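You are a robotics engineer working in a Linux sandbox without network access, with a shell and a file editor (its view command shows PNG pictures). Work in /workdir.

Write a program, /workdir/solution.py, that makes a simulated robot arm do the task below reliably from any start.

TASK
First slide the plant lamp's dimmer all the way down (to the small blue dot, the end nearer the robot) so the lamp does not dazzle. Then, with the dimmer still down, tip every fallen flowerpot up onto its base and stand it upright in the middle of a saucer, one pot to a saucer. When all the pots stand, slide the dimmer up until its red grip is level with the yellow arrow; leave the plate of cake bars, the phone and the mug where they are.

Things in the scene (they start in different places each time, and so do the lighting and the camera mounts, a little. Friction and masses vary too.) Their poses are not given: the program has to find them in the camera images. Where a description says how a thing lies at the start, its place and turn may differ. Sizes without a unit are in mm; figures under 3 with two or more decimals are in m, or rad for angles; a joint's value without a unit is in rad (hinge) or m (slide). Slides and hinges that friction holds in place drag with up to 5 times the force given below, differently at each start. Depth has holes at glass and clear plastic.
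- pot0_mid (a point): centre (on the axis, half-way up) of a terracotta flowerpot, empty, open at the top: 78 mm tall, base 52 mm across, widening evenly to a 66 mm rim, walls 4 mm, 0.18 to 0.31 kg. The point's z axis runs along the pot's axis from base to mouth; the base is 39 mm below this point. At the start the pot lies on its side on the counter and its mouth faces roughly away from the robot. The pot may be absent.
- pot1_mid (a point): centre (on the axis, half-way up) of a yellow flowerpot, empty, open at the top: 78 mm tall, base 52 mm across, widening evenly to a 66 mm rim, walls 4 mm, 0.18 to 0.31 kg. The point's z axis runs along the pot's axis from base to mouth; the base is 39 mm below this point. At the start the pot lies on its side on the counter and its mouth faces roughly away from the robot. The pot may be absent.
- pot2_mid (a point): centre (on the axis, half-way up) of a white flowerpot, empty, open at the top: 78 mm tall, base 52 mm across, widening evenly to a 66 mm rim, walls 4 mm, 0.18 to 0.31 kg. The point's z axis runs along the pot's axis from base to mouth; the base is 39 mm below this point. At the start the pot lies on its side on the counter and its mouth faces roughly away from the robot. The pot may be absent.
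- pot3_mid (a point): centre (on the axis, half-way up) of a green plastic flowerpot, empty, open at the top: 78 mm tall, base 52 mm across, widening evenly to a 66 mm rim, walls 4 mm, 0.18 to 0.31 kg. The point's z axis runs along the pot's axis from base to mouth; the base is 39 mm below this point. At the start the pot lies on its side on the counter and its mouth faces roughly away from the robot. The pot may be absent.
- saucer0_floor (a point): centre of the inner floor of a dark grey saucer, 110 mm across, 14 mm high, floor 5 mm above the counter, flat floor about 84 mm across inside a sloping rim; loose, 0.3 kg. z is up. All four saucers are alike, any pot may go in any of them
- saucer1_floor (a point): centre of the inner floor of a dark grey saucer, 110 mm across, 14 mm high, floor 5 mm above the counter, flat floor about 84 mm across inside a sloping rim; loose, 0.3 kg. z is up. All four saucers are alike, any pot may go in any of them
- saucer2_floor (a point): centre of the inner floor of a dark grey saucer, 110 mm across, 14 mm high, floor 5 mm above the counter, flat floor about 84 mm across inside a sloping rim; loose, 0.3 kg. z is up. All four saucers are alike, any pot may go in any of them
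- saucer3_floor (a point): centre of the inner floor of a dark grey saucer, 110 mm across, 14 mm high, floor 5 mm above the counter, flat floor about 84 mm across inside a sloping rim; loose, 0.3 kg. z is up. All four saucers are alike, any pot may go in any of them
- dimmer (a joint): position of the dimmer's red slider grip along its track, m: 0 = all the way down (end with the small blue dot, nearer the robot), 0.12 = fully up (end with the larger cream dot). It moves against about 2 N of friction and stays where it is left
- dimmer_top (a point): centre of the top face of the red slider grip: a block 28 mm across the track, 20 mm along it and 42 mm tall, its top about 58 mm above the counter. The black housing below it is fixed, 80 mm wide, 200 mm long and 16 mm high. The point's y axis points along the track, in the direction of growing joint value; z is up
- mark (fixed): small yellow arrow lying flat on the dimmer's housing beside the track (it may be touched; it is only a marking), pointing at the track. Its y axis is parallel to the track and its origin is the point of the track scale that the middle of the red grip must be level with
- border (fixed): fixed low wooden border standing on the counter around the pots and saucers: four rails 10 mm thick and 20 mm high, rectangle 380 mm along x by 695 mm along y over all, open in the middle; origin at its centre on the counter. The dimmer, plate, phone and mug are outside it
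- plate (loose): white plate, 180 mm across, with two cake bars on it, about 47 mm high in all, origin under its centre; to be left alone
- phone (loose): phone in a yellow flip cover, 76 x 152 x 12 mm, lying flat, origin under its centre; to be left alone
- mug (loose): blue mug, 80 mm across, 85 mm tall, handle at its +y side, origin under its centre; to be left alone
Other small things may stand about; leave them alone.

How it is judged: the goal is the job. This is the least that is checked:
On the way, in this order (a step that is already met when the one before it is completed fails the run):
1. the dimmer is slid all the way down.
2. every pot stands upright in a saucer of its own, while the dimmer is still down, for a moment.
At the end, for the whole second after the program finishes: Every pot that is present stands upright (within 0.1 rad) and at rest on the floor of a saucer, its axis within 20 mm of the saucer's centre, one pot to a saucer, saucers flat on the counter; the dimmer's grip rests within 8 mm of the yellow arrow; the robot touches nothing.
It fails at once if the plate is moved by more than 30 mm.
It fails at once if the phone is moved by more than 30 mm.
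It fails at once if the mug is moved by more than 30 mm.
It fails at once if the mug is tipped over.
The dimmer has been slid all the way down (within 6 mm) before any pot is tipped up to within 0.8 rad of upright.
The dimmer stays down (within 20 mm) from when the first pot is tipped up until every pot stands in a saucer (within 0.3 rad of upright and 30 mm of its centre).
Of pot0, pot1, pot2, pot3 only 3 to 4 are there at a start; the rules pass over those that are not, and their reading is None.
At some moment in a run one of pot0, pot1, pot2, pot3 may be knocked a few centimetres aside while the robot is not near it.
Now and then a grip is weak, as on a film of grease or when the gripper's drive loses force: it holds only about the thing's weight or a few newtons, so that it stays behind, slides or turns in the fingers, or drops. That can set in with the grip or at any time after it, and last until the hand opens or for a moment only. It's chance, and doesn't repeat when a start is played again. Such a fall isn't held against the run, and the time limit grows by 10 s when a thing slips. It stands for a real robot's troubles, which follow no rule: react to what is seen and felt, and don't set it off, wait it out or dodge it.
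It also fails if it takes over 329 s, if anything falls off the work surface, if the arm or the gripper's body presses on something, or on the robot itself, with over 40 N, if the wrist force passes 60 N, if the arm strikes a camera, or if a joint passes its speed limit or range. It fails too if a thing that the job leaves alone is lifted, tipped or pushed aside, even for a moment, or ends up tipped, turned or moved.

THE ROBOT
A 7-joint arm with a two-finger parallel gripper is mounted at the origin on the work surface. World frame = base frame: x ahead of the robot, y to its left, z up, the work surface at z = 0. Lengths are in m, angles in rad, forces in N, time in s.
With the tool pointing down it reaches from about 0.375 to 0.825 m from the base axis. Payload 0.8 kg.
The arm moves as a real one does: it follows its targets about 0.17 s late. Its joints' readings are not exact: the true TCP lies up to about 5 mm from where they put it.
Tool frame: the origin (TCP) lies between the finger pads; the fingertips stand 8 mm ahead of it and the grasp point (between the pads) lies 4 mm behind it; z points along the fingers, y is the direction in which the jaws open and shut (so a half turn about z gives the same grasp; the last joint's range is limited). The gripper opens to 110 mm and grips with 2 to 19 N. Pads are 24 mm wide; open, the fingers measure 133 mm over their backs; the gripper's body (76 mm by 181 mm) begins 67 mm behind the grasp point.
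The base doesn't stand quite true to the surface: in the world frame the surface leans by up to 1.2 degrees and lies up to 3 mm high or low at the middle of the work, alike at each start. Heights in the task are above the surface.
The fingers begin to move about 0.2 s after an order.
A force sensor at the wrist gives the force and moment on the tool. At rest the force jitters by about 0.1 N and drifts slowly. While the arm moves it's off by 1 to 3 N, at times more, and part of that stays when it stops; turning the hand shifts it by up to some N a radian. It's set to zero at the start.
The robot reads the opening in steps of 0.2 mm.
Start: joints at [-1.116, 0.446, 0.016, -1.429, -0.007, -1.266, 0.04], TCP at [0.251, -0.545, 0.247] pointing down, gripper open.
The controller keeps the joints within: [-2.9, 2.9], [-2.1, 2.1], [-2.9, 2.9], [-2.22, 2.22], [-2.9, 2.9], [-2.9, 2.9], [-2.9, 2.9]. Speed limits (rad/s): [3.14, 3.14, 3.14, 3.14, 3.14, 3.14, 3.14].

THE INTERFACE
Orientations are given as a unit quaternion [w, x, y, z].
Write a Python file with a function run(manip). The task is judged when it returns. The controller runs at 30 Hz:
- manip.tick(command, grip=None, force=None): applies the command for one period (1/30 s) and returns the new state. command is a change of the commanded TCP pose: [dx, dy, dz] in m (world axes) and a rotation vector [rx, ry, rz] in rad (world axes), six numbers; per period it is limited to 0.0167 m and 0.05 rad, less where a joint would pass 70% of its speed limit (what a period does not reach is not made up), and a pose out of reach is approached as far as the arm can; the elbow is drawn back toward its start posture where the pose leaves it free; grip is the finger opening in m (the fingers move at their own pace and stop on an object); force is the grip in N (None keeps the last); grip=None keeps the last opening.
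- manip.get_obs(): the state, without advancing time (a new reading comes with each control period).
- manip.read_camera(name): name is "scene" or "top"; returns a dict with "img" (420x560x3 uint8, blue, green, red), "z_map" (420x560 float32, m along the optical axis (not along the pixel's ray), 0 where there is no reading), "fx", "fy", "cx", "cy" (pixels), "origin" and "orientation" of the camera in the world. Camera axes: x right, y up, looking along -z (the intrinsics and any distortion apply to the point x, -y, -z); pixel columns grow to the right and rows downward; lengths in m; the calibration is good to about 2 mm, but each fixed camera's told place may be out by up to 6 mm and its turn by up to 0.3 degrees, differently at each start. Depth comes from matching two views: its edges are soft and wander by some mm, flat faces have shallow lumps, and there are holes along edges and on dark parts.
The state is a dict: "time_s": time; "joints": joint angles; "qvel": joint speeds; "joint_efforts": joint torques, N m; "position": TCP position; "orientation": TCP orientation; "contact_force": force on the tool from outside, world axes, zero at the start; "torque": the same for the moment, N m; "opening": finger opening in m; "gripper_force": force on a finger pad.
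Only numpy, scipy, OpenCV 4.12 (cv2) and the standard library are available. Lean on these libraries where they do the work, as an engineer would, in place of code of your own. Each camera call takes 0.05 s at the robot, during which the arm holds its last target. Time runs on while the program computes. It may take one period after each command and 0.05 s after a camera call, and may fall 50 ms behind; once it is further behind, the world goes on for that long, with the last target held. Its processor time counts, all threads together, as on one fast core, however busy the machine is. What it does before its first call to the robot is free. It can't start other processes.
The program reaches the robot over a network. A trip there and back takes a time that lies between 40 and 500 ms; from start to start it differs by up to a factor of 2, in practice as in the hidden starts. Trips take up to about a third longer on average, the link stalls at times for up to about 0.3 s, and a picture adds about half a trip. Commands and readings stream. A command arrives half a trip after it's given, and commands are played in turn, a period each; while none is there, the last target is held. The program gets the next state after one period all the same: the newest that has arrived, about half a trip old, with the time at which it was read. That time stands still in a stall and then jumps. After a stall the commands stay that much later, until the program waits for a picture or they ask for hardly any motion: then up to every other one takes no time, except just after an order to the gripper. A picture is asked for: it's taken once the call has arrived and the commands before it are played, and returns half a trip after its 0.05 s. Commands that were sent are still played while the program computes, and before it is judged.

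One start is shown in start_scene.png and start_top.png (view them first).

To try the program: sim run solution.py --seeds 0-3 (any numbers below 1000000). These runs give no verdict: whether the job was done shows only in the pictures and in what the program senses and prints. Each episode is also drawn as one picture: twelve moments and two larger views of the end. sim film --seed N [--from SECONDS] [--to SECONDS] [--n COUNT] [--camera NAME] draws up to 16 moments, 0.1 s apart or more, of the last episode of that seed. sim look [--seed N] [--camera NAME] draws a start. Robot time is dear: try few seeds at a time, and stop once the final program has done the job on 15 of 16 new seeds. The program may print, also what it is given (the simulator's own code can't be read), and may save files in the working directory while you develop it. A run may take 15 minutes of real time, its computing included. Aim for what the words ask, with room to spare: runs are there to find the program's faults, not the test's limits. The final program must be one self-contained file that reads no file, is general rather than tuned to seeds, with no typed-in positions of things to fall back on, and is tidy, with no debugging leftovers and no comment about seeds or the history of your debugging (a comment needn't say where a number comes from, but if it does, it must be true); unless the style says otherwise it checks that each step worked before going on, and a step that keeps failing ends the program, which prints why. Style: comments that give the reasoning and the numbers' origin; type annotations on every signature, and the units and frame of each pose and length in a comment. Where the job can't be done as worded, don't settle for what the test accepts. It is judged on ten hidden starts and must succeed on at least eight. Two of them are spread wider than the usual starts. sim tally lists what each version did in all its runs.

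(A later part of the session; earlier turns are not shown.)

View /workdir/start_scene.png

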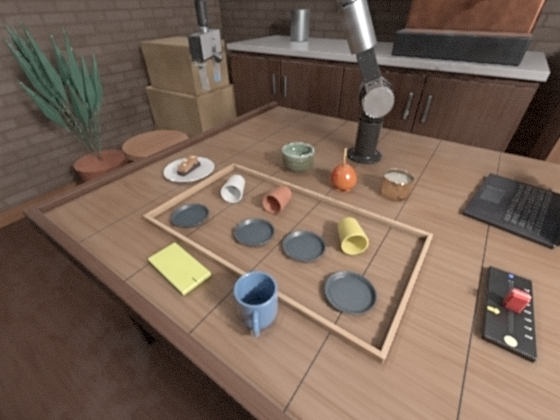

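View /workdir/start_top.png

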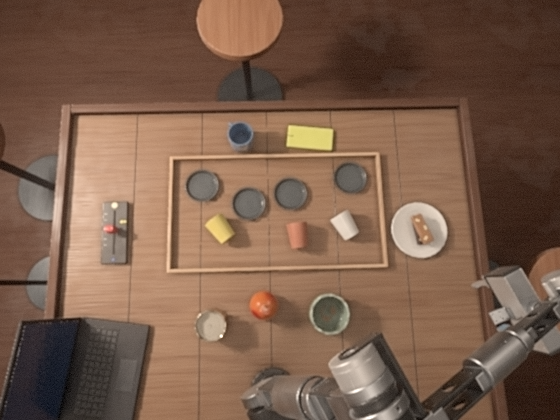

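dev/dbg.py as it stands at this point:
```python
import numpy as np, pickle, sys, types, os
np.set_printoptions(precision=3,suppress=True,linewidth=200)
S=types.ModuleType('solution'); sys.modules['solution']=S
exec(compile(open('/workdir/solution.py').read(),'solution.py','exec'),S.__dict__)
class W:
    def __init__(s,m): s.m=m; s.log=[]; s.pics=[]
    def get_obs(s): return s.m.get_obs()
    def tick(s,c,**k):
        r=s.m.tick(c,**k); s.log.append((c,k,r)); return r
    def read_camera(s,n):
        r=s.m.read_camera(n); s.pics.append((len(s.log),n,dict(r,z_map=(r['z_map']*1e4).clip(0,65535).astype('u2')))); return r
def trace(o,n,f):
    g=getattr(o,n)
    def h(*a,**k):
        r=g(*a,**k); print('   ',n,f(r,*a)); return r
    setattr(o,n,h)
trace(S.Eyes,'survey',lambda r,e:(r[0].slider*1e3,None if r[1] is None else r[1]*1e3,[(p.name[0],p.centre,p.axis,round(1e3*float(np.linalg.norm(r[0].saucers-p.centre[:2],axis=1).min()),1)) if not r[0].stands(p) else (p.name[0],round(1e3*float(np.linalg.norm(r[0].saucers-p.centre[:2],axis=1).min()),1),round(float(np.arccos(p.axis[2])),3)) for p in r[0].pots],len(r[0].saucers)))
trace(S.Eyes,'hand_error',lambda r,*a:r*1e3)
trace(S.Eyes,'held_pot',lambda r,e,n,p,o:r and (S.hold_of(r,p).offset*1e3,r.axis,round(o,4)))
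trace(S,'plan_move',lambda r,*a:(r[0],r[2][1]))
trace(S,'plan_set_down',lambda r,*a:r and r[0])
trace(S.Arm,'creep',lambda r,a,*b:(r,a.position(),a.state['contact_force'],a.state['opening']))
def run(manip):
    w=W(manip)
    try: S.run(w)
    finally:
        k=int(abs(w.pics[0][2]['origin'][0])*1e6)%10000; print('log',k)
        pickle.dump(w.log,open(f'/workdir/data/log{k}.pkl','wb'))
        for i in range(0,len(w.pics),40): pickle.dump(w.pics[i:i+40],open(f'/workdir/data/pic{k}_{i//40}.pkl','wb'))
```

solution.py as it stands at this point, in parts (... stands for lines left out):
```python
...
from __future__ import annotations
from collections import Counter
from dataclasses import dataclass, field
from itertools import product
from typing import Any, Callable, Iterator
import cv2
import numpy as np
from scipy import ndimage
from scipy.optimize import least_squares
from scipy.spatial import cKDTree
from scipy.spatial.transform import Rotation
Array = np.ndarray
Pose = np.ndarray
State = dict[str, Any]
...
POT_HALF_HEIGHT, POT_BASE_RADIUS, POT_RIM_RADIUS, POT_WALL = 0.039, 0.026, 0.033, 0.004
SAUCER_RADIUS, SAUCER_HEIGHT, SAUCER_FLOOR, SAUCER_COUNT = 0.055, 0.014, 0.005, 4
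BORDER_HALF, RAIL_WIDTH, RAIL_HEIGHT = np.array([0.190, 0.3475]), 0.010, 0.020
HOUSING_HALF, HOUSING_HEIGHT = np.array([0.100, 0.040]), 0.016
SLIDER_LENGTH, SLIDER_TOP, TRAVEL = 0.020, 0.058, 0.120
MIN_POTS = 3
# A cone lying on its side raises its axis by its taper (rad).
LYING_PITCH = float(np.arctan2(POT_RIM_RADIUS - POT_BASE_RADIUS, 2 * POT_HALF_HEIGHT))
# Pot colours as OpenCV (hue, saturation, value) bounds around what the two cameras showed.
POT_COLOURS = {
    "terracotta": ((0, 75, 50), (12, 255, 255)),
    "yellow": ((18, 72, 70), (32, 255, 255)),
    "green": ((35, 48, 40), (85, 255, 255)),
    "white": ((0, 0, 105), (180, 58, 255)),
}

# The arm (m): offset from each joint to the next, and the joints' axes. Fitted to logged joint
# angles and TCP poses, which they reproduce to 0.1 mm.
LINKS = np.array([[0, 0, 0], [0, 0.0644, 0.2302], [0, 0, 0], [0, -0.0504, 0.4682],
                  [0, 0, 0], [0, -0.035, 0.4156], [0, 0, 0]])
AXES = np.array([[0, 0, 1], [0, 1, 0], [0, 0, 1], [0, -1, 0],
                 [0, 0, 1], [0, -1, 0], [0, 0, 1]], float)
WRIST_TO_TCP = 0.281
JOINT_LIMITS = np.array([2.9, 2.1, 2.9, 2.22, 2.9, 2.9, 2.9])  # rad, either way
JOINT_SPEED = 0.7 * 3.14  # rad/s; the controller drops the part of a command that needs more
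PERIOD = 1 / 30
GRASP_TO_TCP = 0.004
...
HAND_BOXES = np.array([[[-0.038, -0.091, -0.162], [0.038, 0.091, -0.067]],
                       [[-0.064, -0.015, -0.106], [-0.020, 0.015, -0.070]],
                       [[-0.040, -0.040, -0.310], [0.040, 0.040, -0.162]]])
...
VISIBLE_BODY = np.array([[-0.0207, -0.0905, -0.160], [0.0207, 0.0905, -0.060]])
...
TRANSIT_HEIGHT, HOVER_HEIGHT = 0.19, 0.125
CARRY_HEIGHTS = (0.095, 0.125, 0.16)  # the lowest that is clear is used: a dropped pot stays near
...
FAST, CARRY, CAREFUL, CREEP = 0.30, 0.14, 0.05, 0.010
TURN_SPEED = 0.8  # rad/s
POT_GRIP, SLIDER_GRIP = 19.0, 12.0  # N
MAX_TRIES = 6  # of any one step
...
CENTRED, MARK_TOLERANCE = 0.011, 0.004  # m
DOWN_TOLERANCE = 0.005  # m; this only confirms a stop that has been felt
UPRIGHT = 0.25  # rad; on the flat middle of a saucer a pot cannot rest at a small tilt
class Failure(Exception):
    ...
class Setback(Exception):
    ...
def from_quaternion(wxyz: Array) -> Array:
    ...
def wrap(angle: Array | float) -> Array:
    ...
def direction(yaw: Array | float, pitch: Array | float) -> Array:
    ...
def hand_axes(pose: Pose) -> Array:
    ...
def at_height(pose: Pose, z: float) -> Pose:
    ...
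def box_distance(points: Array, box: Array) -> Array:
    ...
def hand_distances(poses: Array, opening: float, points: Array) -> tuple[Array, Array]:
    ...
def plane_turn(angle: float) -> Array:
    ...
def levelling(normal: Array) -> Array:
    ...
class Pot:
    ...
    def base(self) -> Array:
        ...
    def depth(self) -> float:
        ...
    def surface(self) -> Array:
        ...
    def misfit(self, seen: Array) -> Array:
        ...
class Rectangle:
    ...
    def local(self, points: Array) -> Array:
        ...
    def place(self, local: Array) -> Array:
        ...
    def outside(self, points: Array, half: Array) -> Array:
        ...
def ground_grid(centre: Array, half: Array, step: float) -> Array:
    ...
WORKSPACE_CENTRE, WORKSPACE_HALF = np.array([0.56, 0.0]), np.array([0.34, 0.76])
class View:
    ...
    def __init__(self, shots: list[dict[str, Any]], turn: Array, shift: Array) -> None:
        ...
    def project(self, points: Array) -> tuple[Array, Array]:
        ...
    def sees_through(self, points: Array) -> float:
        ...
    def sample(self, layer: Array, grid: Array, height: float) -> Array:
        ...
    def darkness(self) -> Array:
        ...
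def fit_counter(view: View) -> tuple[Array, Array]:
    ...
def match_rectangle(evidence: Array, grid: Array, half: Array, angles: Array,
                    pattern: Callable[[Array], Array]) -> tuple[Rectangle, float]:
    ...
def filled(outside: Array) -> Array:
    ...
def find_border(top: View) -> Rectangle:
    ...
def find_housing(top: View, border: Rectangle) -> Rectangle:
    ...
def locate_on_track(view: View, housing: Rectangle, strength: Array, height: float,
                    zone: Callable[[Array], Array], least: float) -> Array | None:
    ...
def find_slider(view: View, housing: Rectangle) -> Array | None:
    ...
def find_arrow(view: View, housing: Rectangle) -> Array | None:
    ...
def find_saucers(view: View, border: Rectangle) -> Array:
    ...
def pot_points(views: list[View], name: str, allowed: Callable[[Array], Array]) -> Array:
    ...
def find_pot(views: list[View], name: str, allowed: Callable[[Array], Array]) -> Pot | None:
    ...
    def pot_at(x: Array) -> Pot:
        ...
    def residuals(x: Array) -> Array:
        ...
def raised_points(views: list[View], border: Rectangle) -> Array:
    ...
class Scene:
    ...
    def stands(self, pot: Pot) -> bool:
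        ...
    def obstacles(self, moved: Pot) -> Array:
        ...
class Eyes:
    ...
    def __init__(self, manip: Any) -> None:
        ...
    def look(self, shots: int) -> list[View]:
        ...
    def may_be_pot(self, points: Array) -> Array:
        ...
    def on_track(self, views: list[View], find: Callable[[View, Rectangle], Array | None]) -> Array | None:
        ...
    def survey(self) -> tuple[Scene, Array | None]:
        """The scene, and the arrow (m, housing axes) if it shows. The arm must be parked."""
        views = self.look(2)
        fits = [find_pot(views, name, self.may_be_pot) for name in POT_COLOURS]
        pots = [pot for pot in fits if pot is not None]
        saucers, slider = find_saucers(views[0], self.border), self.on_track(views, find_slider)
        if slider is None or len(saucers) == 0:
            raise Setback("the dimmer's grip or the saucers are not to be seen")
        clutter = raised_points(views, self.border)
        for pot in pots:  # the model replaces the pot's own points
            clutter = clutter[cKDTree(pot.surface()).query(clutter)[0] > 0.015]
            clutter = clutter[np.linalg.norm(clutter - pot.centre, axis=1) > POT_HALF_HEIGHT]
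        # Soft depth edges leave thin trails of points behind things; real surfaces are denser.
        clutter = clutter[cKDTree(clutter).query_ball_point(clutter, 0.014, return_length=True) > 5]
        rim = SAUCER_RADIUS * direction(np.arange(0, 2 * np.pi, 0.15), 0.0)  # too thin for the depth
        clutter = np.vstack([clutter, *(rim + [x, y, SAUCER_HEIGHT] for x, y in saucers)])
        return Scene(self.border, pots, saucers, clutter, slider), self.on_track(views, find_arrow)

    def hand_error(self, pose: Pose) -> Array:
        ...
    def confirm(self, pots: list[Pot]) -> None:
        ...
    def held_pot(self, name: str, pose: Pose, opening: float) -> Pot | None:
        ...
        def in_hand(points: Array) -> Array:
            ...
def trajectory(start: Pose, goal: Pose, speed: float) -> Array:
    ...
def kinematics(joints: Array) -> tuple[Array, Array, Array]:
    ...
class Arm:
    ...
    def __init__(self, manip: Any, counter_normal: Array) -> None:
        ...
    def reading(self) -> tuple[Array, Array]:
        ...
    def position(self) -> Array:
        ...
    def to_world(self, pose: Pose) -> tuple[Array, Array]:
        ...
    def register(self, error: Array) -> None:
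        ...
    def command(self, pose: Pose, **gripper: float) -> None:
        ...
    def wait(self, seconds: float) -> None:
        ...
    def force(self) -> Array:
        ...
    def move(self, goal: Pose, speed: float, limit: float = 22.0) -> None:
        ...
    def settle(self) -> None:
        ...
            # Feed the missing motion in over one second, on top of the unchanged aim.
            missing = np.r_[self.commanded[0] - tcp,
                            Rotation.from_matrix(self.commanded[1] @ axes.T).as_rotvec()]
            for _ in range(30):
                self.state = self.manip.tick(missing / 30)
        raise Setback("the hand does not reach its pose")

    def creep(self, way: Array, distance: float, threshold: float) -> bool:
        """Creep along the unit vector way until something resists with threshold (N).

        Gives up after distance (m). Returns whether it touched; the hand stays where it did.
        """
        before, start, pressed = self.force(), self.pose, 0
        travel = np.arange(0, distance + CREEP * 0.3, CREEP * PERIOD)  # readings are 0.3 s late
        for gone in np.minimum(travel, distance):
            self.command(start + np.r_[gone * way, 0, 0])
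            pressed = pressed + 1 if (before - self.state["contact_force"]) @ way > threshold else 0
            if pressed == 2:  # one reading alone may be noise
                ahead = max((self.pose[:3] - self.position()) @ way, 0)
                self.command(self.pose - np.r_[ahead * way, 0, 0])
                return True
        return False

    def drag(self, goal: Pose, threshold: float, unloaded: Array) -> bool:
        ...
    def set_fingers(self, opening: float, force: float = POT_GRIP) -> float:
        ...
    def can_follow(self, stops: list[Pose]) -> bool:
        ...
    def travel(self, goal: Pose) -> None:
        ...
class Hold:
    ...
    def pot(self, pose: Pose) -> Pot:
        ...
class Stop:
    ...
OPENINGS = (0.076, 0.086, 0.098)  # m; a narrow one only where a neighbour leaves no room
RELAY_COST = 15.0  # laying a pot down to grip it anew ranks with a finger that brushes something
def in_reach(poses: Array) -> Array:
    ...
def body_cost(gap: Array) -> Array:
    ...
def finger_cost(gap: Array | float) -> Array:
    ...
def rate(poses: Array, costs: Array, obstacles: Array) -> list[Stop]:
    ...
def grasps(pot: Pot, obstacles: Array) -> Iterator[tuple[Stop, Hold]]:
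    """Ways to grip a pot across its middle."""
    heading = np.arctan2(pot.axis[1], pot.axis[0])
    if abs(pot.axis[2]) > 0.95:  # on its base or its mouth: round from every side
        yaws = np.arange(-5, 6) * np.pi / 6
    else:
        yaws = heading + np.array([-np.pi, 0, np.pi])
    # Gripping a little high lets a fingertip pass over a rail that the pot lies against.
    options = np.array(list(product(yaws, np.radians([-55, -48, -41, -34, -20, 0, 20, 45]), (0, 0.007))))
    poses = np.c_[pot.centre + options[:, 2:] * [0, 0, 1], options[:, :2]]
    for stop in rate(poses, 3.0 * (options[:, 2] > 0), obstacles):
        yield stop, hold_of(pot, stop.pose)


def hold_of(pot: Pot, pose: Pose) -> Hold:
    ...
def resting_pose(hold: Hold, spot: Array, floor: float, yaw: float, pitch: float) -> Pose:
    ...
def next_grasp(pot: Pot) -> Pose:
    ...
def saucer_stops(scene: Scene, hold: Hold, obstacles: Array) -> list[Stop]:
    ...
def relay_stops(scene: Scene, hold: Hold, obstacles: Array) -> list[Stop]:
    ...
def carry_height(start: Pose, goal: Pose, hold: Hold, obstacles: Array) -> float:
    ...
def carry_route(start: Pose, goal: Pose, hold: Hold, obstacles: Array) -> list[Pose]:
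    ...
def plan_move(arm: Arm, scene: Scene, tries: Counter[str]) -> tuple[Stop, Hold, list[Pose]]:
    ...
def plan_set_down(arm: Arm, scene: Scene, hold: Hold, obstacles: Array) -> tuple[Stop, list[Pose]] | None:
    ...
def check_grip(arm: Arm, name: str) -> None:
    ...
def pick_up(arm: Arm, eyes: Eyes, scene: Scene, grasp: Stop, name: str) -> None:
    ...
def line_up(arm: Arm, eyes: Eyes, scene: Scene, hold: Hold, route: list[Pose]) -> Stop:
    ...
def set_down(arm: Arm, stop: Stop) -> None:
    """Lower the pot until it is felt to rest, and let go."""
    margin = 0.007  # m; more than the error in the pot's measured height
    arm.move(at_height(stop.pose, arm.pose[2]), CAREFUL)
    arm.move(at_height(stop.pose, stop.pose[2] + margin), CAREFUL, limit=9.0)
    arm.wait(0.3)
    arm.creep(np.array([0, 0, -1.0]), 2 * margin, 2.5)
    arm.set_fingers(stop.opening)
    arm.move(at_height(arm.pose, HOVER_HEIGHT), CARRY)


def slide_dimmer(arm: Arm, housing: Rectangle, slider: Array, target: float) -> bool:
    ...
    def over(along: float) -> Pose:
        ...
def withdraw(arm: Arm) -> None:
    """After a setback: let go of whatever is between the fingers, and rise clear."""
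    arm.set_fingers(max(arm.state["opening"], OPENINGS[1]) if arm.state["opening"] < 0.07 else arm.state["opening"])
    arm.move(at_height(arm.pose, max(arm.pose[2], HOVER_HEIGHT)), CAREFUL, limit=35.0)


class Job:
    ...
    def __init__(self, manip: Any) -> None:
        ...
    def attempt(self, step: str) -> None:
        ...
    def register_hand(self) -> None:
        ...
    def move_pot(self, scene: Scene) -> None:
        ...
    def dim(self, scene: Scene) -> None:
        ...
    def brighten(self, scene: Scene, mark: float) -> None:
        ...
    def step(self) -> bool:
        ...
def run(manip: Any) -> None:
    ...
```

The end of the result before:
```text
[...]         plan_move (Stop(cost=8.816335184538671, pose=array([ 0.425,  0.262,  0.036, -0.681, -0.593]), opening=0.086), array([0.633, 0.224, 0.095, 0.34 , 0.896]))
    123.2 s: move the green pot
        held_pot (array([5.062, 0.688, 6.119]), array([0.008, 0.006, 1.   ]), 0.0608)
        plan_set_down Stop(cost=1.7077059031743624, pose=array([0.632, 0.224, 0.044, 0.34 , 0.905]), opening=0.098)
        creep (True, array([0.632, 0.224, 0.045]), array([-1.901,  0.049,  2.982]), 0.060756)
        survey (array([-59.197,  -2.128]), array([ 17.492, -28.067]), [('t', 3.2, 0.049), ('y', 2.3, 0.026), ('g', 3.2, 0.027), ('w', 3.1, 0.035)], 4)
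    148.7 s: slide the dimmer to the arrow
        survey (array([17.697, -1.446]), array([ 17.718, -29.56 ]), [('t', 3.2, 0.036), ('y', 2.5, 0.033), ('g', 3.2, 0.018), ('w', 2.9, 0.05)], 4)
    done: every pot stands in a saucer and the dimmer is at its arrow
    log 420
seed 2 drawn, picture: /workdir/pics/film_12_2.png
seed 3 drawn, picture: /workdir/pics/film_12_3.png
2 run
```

```bash
cd /workdir; cat > dev/ed.py <<'E'
class Ed:
    def __enter__(s): s.s=open('/workdir/solution.py').read(); return s
    def __call__(s,a,b):
        assert s.s.count(a)==1,(s.s.count(a),a)
        s.s=s.s.replace(a,b)
    def between(s,a,z,b):
        i=s.s.index(a); j=s.s.index(z,i); s.s=s.s[:i]+b+s.s[j:]
    def __exit__(s,t,*a):
        if t is None: open('/workdir/solution.py','w').write(s.s)
E
cd dev; python3 - <<'E'
from ed import Ed
with Ed() as r:
    r.between("    def creep(self","    def drag(",'''    def lower(self, height: float, speed: float, threshold: float) -> bool:
        """Go straight down to height (m) at speed (m/s), unless borne up with threshold (N).

        Returns whether it touched; the hand then stays where it is.
        """
        before, pressed = self.force()[2], 0
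        # It lingers at the bottom for 0.3 s, since the readings are that late.
        for z in np.arange(self.pose[2], height - speed * 0.3, -speed * PERIOD):
            self.command(at_height(self.pose, max(z, height)))
            pressed = pressed + 1 if self.state["contact_force"][2] - before > threshold else 0
            if pressed == 2:  # one reading alone may be noise
                self.command(at_height(self.pose, np.clip(self.position()[2], self.pose[2], self.pose[2] + 0.015)))
                return True
        return False

''')
    r.between("    arm.move(at_height(stop.pose, arm.pose[2]), CAREFUL)","    arm.set_fingers(stop.opening)",'''    arm.move(at_height(stop.pose, arm.pose[2]), CAREFUL)
    # A pot that has slid down in the fingers since it was seen lands during the quick part.
    if not arm.lower(stop.pose[2] + margin, 0.035, 5.0):
        arm.lower(stop.pose[2] - margin, CREEP, 2.5)
''')
    r.between('    """After a setback','    arm.move(at_height(arm.pose, max(','''    """After a setback: put down whatever is still between the fingers, and rise clear."""
    arm.wait(0.4)
    if arm.state["gripper_force"] > 1.0 and arm.state["opening"] > POT_WALL / 2:
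        arm.lower(POT_HALF_HEIGHT + SAUCER_FLOOR, 0.035, 4.0)
    arm.set_fingers(max(arm.state["opening"], OPENINGS[1]))
''')
    r('''    poses = np.c_[pot.centre + options[:, 2:] * [0, 0, 1], options[:, :2]]
''','''    # On the mouth's side of the centre of mass, a pot that turns in the fingers turns upright.
    middle = pot.centre + 0.004 * pot.axis
    poses = np.c_[middle + options[:, 2:] * [0, 0, 1], options[:, :2]]
''')
    r('''        fits = [find_pot(views, name, self.may_be_pot) for name in POT_COLOURS]
        pots = [pot for pot in fits if pot is not None]
''','''        pots: list[Pot] = []
        # Glare or shade can show a part of one pot in another's colour: the larger part wins.
        for name in sorted(POT_COLOURS, key=lambda name: -len(pot_points(views, name, self.may_be_pot))):
            pot = find_pot(views, name, self.may_be_pot)
            if pot and all(np.linalg.norm(pot.centre - other.centre) > POT_RIM_RADIUS for other in pots):
                pots.append(pot)
''')
    r('''((0, 75, 50), (12, 255, 255))''','((0, 70, 50), (13, 255, 255))')
    r('((18, 72, 70), (32, 255, 255))','((17, 70, 70), (33, 255, 255))')
    r('((0, 0, 105), (180, 58, 255))','((0, 0, 95), (180, 62, 255))')
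E
cd ..; sed -i "s/trace(S.Arm,'creep'/trace(S.Arm,'lower'/" dev/dbg.py
python3 - <<'E'
s=open('/workdir/dev/dbg.py').read()
s=s.replace("def run(manip):","""# fault injection: let go part-way through the carry
import time
rng=np.random.default_rng(int(time.time()*1e3)%2**31); left=[3]
lu=S.line_up
def faulty(arm,eyes,scene,hold,route):
    if left[0]>0 and rng.random()<.75:
        left[0]-=1
        arm.move(route[0],S.CARRY); T=S.trajectory(arm.pose,route[1],S.CARRY); k=int(len(T)*rng.uniform(0,.75)); print('   DROP at',k,len(T))
        for i,p in enumerate(T):
            arm.command(p,**({'grip':.075} if i==k else {'grip':0.} if i==k+14 else {}))
        arm.command(arm.pose,grip=0.);arm.wait(.8)
        route=route[1:]
    return lu(arm,eyes,scene,hold,route)
S.line_up=faulty
def run(manip):""")
open('/workdir/dev/drop.py','w').write(s)
E
sim run dev/drop.py --seeds 4-6 | sed 's/array//g'
```

```text
seed 4: ran (192.31 s, 7.62 s of it while the program computed)
  peaks (forces smoothed over 0.04 s; joint_speed as a share of its limit): {'wrist_N': 24.45, 'joint_speed': 0.51}
  printed:
        survey (([15.47 , -0.583]), ([ 19.222, -28.937]), [('w', ([0.481, 0.146, 0.029]), ([ 0.95 , -0.306,  0.059]), 151.0), ('t', ([ 0.49 , -0.169,  0.028]), ([0.997, 0.06 , 0.054]), 135.6), ('y', ([0.485, 0.013, 0.029]), ([0.998, 0.016, 0.06 ]), 152.6), ('g', ([ 0.471, -0.268,  0.029]), ([ 0.96 , -0.268,  0.082]), 131.3)], 4)
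        hand_error [-3.234 -3.253 -0.529]
      8.4 s: slide the dimmer down
        survey (([-60.287,  -1.379]), ([ 18.712, -27.432]), [('w', ([0.48 , 0.145, 0.03 ]), ([ 0.957, -0.285,  0.048]), 153.2), ('t', ([ 0.491, -0.169,  0.028]), ([0.995, 0.067, 0.074]), 134.9), ('y', ([0.485, 0.012, 0.029]), ([ 0.998, -0.01 ,  0.058]), 152.5), ('g', ([ 0.471, -0.268,  0.029]), ([ 0.964, -0.259,  0.059]), 131.0)], 4)
        plan_move (Stop(cost=0.0, pose=([ 0.489,  0.012,  0.029, -0.01 , -0.716]), opening=0.098), ([0.632, 0.052, 0.095, 0.082, 0.797]))
     31.1 s: move the yellow pot
       DROP at 4 57
     45.1 s: recover: the yellow pot is not in the fingers
        survey (([-60.433,  -1.377]), ([ 18.805, -27.377]), [('w', ([0.48 , 0.146, 0.029]), ([ 0.956, -0.291,  0.042]), 153.0), ('y', ([0.532, 0.019, 0.028]), ([0.999, 0.013, 0.047]), 108.3), ('t', ([ 0.491, -0.169,  0.028]), ([0.996, 0.064, 0.063]), 135.0), ('g', ([ 0.471, -0.269,  0.03 ]), ([ 0.96 , -0.273,  0.058]), 131.0)], 4)
        plan_move (Stop(cost=0.0, pose=([ 0.536,  0.019,  0.029,  0.013, -0.716]), opening=0.098), ([0.635, 0.052, 0.095, 0.082, 0.808]))
     54.0 s: move the yellow pot
        held_pot (([ 0.458, -0.363,  1.933]), ([-0.027, -0.014,  1.   ]), 0.0619)
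        plan_set_down Stop(cost=1.21897098214631, pose=([0.633, 0.052, 0.045, 0.082, 0.78 ]), opening=0.098)
        lower (False, ([0.633, 0.051, 0.052]), ([ 0.869, -0.909, -3.027]), 0.061918)
        lower (True, ([0.634, 0.051, 0.046]), ([-0.196, -0.32 ,  1.657]), 0.061918)
        survey (([-60.221,  -1.455]), ([ 18.774, -27.41 ]), [('y', 1.6, 0.046), ('w', ([0.481, 0.146, 0.029]), ([ 0.948, -0.312,  0.055]), 152.3), ('g', ([ 0.471, -0.268,  0.029]), ([ 0.958, -0.28 ,  0.067]), 131.2), ('t', ([ 0.491, -0.169,  0.028]), ([0.996, 0.061, 0.064]), 135.5)], 4)
        plan_move (Stop(cost=0.0, pose=([ 0.485,  0.145,  0.03 , -0.318, -0.716]), opening=0.098), ([0.619, 0.211, 0.095, 0.329, 0.8  ]))
     78.9 s: move the white pot
        held_pot (([-0.562,  0.729,  3.994]), ([-0.042,  0.011,  0.999]), 0.0622)
        plan_set_down Stop(cost=1.1684177410786258, pose=([0.616, 0.211, 0.047, 0.329, 0.764]), opening=0.098)
        lower (False, ([0.616, 0.211, 0.055]), ([ 1.537, -0.69 , -2.537]), 0.06225)
        lower (True, ([0.617, 0.211, 0.048]), ([ 0.191, -0.787,  2.349]), 0.06225)
        survey (([-60.299,  -1.394]), ([ 18.831, -27.373]), [('w', 2.6, 0.033), ('y', 0.7, 0.03), ('t', ([ 0.492, -0.169,  0.028]), ([0.995, 0.064, 0.075]), 134.7), ('g', ([ 0.472, -0.269,  0.029]), ([ 0.963, -0.259,  0.077]), 130.6)], 4)
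        plan_move (Stop(cost=0.7870176742047653, pose=([ 0.496, -0.169,  0.029,  0.064, -0.716]), opening=0.098), ([ 0.61 , -0.104,  0.095, -0.169,  0.78 ]))
    106.0 s: move the terracotta pot
        held_pot (([4.527, 0.473, 2.954]), ([-0.156,  0.018,  0.988]), 0.0616)
        plan_set_down Stop(cost=0.8136875767618682, pose=([ 0.604, -0.103,  0.044, -0.169,  0.623]), opening=0.098)
        lower (False, ([ 0.604, -0.103,  0.051]), ([ 0.99 , -0.522, -2.579]), 0.061586)
        lower (True, ([ 0.605, -0.103,  0.045]), ([-0.582,  0.054,  1.614]), 0.061586)
        survey (([-60.382,  -1.274]), ([ 18.808, -27.386]), [('w', 2.6, 0.03), ('y', 0.9, 0.04), ('t', 1.9, 0.106), ('g', ([ 0.47 , -0.269,  0.029]), ([ 0.969, -0.241,  0.059]), 131.8)], 4)
        plan_move (Stop(cost=0.0, pose=([ 0.474, -0.27 ,  0.03 , -0.244, -0.716]), opening=0.098), ([ 0.602, -0.265,  0.095, -0.414,  0.796]))
    129.3 s: move the green pot
       DROP at 0 58
    141.5 s: recover: the green pot is not in the fingers
        survey (([-60.233,  -1.401]), ([ 18.705, -27.553]), [('w', 2.4, 0.03), ('y', 0.6, 0.057), ('g', ([ 0.501, -0.275,  0.029]), ([ 0.984, -0.172,  0.042]), 103.2), ('t', 1.5, 0.086)], 4)
        plan_move (Stop(cost=0.0, pose=([ 0.505, -0.276,  0.03 , -0.173, -0.716]), opening=0.098), ([ 0.604, -0.265,  0.095, -0.413,  0.813]))
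    146.6 s: move the green pot
        held_pot (([ 1.063, -0.729, -1.119]), ([ 0.007, -0.065,  0.998]), 0.0616)
        plan_set_down Stop(cost=1.7961126345215845, pose=([ 0.603, -0.265,  0.042, -0.413,  0.845]), opening=0.098)
        lower (False, ([ 0.603, -0.265,  0.05 ]), ([ 0.412, -0.297, -2.535]), 0.061586)
        lower (True, ([ 0.604, -0.266,  0.045]), ([ 1.384, -0.712,  1.37 ]), 0.061586)
        survey (([-60.25,  -1.4 ]), ([ 18.791, -27.44 ]), [('w', 2.3, 0.048), ('y', 0.6, 0.052), ('t', 1.9, 0.095), ('g', 3.8, 0.094)], 4)
    166.7 s: slide the dimmer to the arrow
        survey (([19.706, -1.1  ]), ([ 18.814, -29.67 ]), [('w', 2.5, 0.035), ('y', 0.6, 0.044), ('t', 1.5, 0.092), ('g', 4.4, 0.087)], 4)
    done: every pot stands in a saucer and the dimmer is at its arrow
    log 491
seed 5: ran (211.67 s, 8.91 s of it while the program computed)
  peaks (forces smoothed over 0.04 s; joint_speed as a share of its limit): {'wrist_N': 19.49, 'joint_speed': 0.54}
  printed:
        survey (([32.141, -2.13 ]), ([ 24.559, -28.33 ]), [('y', ([0.493, 0.224, 0.029]), ([0.998, 0.029, 0.06 ]), 157.2), ('t', ([ 0.465, -0.28 ,  0.029]), ([ 0.938, -0.344,  0.036]), 175.6), ('g', ([ 0.45 , -0.129,  0.028]), ([ 0.642, -0.76 ,  0.101]), 192.2), ('w', ([0.508, 0.023, 0.028]), ([0.932, 0.36 , 0.05 ]), 135.1)], 4)
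        hand_error [-2.191 -5.888 -0.082]
      8.5 s: slide the dimmer down
        survey (([-60.756,  -2.984]), ([ 24.77 , -27.099]), [('y', ([0.493, 0.224, 0.029]), ([0.998, 0.029, 0.056]), 157.4), ('t', ([ 0.466, -0.279,  0.028]), ([ 0.922, -0.384,  0.044]), 175.2), ('g', ([ 0.451, -0.129,  0.028]), ([ 0.648, -0.755,  0.1  ]), 191.4), ('w', ([0.508, 0.024, 0.028]), ([0.918, 0.392, 0.061]), 134.3)], 4)
        plan_move (Stop(cost=0.0, pose=([ 0.512,  0.026,  0.028,  0.403, -0.716]), opening=0.098), ([0.634, 0.072, 0.095, 0.114, 0.794]))
     32.1 s: move the white pot
       DROP at 23 59
     46.8 s: recover: the white pot is not in the fingers
        survey (([-60.703,  -3.029]), ([ 24.818, -27.118]), [('w', ([0.637, 0.066, 0.034]), ([0.987, 0.148, 0.059]), 8.4), ('y', ([0.493, 0.224, 0.029]), ([0.997, 0.053, 0.057]), 157.5), ('t', ([ 0.465, -0.279,  0.028]), ([ 0.927, -0.373,  0.039]), 175.6), ('g', ([ 0.449, -0.128,  0.028]), ([ 0.65 , -0.755,  0.089]), 192.5)], 4)
        plan_move (Stop(cost=0.0, pose=([ 0.497,  0.224,  0.029,  0.053, -0.716]), opening=0.098), ([0.65 , 0.232, 0.095, 0.342, 0.798]))
     55.0 s: move the yellow pot
     63.1 s: recover: the green pot has moved since the survey
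        survey (([-60.75 ,  -2.987]), ([ 24.847, -27.146]), [('w', ([0.637, 0.067, 0.033]), ([0.988, 0.132, 0.084]), 7.5), ('y', ([0.493, 0.224, 0.029]), ([0.997, 0.034, 0.063]), 157.5), ('t', ([ 0.465, -0.278,  0.028]), ([ 0.919, -0.393,  0.016]), 176.2), ('g', ([ 0.467, -0.169,  0.028]), ([ 0.72 , -0.693,  0.049]), 187.9)], 4)
        plan_move (Stop(cost=0.0, pose=([ 0.497,  0.224,  0.029,  0.035, -0.716]), opening=0.098), ([0.65 , 0.232, 0.095, 0.342, 0.792]))
     71.2 s: move the yellow pot
       DROP at 28 59
     85.7 s: recover: the yellow pot is not in the fingers
        survey (([-60.811,  -2.994]), ([ 24.891, -27.132]), [('y', 10.1, 0.019), ('w', ([0.636, 0.066, 0.034]), ([0.985, 0.161, 0.062]), 8.3), ('t', ([ 0.465, -0.279,  0.028]), ([ 0.928, -0.369,  0.047]), 176.2), ('g', ([ 0.468, -0.17 ,  0.028]), ([ 0.736, -0.674,  0.061]), 187.7)], 4)
        plan_move (Stop(cost=0.24329397932914926, pose=([ 0.47 , -0.172,  0.028, -0.742, -0.349]), opening=0.098), ([ 0.646, -0.092,  0.095, -0.142,  0.96 ]))
     95.2 s: move the green pot
       DROP at 22 59
    106.3 s: recover: the green pot is not in the fingers
        survey (([-60.843,  -2.963]), ([ 24.845, -27.147]), [('y', 10.4, 0.027), ('w', ([0.636, 0.065, 0.033]), ([0.982, 0.178, 0.064]), 8.8), ('g', ([ 0.613, -0.203,  0.028]), ([0.998, 0.016, 0.066]), 84.8), ('t', ([ 0.465, -0.279,  0.028]), ([ 0.921, -0.388,  0.049]), 175.9)], 4)
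        plan_move (Stop(cost=4.010393329634538, pose=([ 0.64 ,  0.066,  0.041,  0.179, -0.716]), opening=0.098), ([0.631, 0.073, 0.095, 0.115, 0.791]))
    113.9 s: move the white pot
        held_pot (([3.821, 0.112, 7.608]), ([-0.003, -0.023,  1.   ]), 0.0611)
        plan_set_down Stop(cost=1.234947790506191, pose=([0.63 , 0.073, 0.047, 0.115, 0.786]), opening=0.098)
        lower (False, ([0.63 , 0.073, 0.054]), ([-2.208, -1.361, -4.098]), 0.061087999999999996)
        lower (True, ([0.631, 0.073, 0.047]), ([-3.379, -0.854,  1.431]), 0.061087999999999996)
        survey (([-60.841,  -2.993]), ([ 24.826, -27.127]), [('y', 10.6, 0.021), ('w', 0.9, 0.033), ('g', ([ 0.612, -0.203,  0.029]), ([0.998, 0.038, 0.048]), 85.0), ('t', ([ 0.465, -0.279,  0.028]), ([ 0.926, -0.375,  0.042]), 176.0)], 4)
        plan_move (Stop(cost=5.3814452590855835, pose=([ 0.616, -0.203,  0.029,  0.038, -0.838]), opening=0.086), ([ 0.638, -0.091,  0.095, -0.142,  0.686]))
    139.2 s: move the green pot
        held_pot (([ 0.184, -0.719, -0.13 ]), ([-0.009, -0.024,  1.   ]), 0.0616)
        plan_set_down Stop(cost=0.9778369574809612, pose=([ 0.638, -0.092,  0.044, -0.142,  0.679]), opening=0.098)
        lower (False, ([ 0.638, -0.092,  0.051]), ([-1.865, -0.78 , -4.107]), 0.061586)
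        lower (True, ([ 0.639, -0.092,  0.045]), ([-1.794, -0.527,  0.94 ]), 0.061586)
        survey (([-60.816,  -2.99 ]), ([ 24.866, -27.19 ]), [('y', 10.6, 0.004), ('w', 1.0, 0.034), ('t', ([ 0.465, -0.279,  0.028]), ([ 0.904, -0.424,  0.048]), 175.7), ('g', 2.2, 0.01)], 4)
        plan_move (Stop(cost=0.0, pose=([ 0.469, -0.28 ,  0.028, -0.438, -0.716]), opening=0.098), ([ 0.641, -0.283,  0.095, -0.416,  0.807]))
    162.9 s: move the terracotta pot
        held_pot (([ 0.22 ,  0.535, -2.725]), ([0.045, 0.044, 0.998]), 0.0632)
        plan_set_down Stop(cost=1.9231401590273483, pose=([ 0.643, -0.283,  0.042, -0.416,  0.83 ]), opening=0.098)
        lower (False, ([ 0.643, -0.283,  0.051]), ([-1.834,  0.187, -3.267]), 0.063246)
        lower (True, ([ 0.644, -0.284,  0.047]), ([-1.931,  0.25 ,  0.764]), 0.063246)
        survey (([-60.742,  -3.011]), ([ 24.851, -27.071]), [('y', 10.4, 0.018), ('w', 0.7, 0.03), ('g', 2.2, 0.018), ('t', 1.1, 0.037)], 4)
    183.0 s: slide the dimmer to the arrow
        survey (([28.31 , -1.249]), ([ 24.934, -28.321]), [('y', 10.4, 0.009), ('w', 0.9, 0.032), ('g', 2.7, 0.032), ('t', 1.8, 0.062)], 4)
    done: every pot stands in a saucer and the dimmer is at its arrow
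    log 7564
seed 6: ran (2.47 s, 0.28 s of it while the program computed)
  peaks (forces smoothed over 0.04 s; joint_speed as a share of its limit): {'wrist_N': 0.1, 'joint_speed': 0.0}
  printed:
    stopped: the dimmer is not to be seen
    log 9712
seed 4 drawn, picture: /workdir/pics/film_15_4.png
seed 5 drawn, picture: /workdir/pics/film_15_5.png
3 run
```

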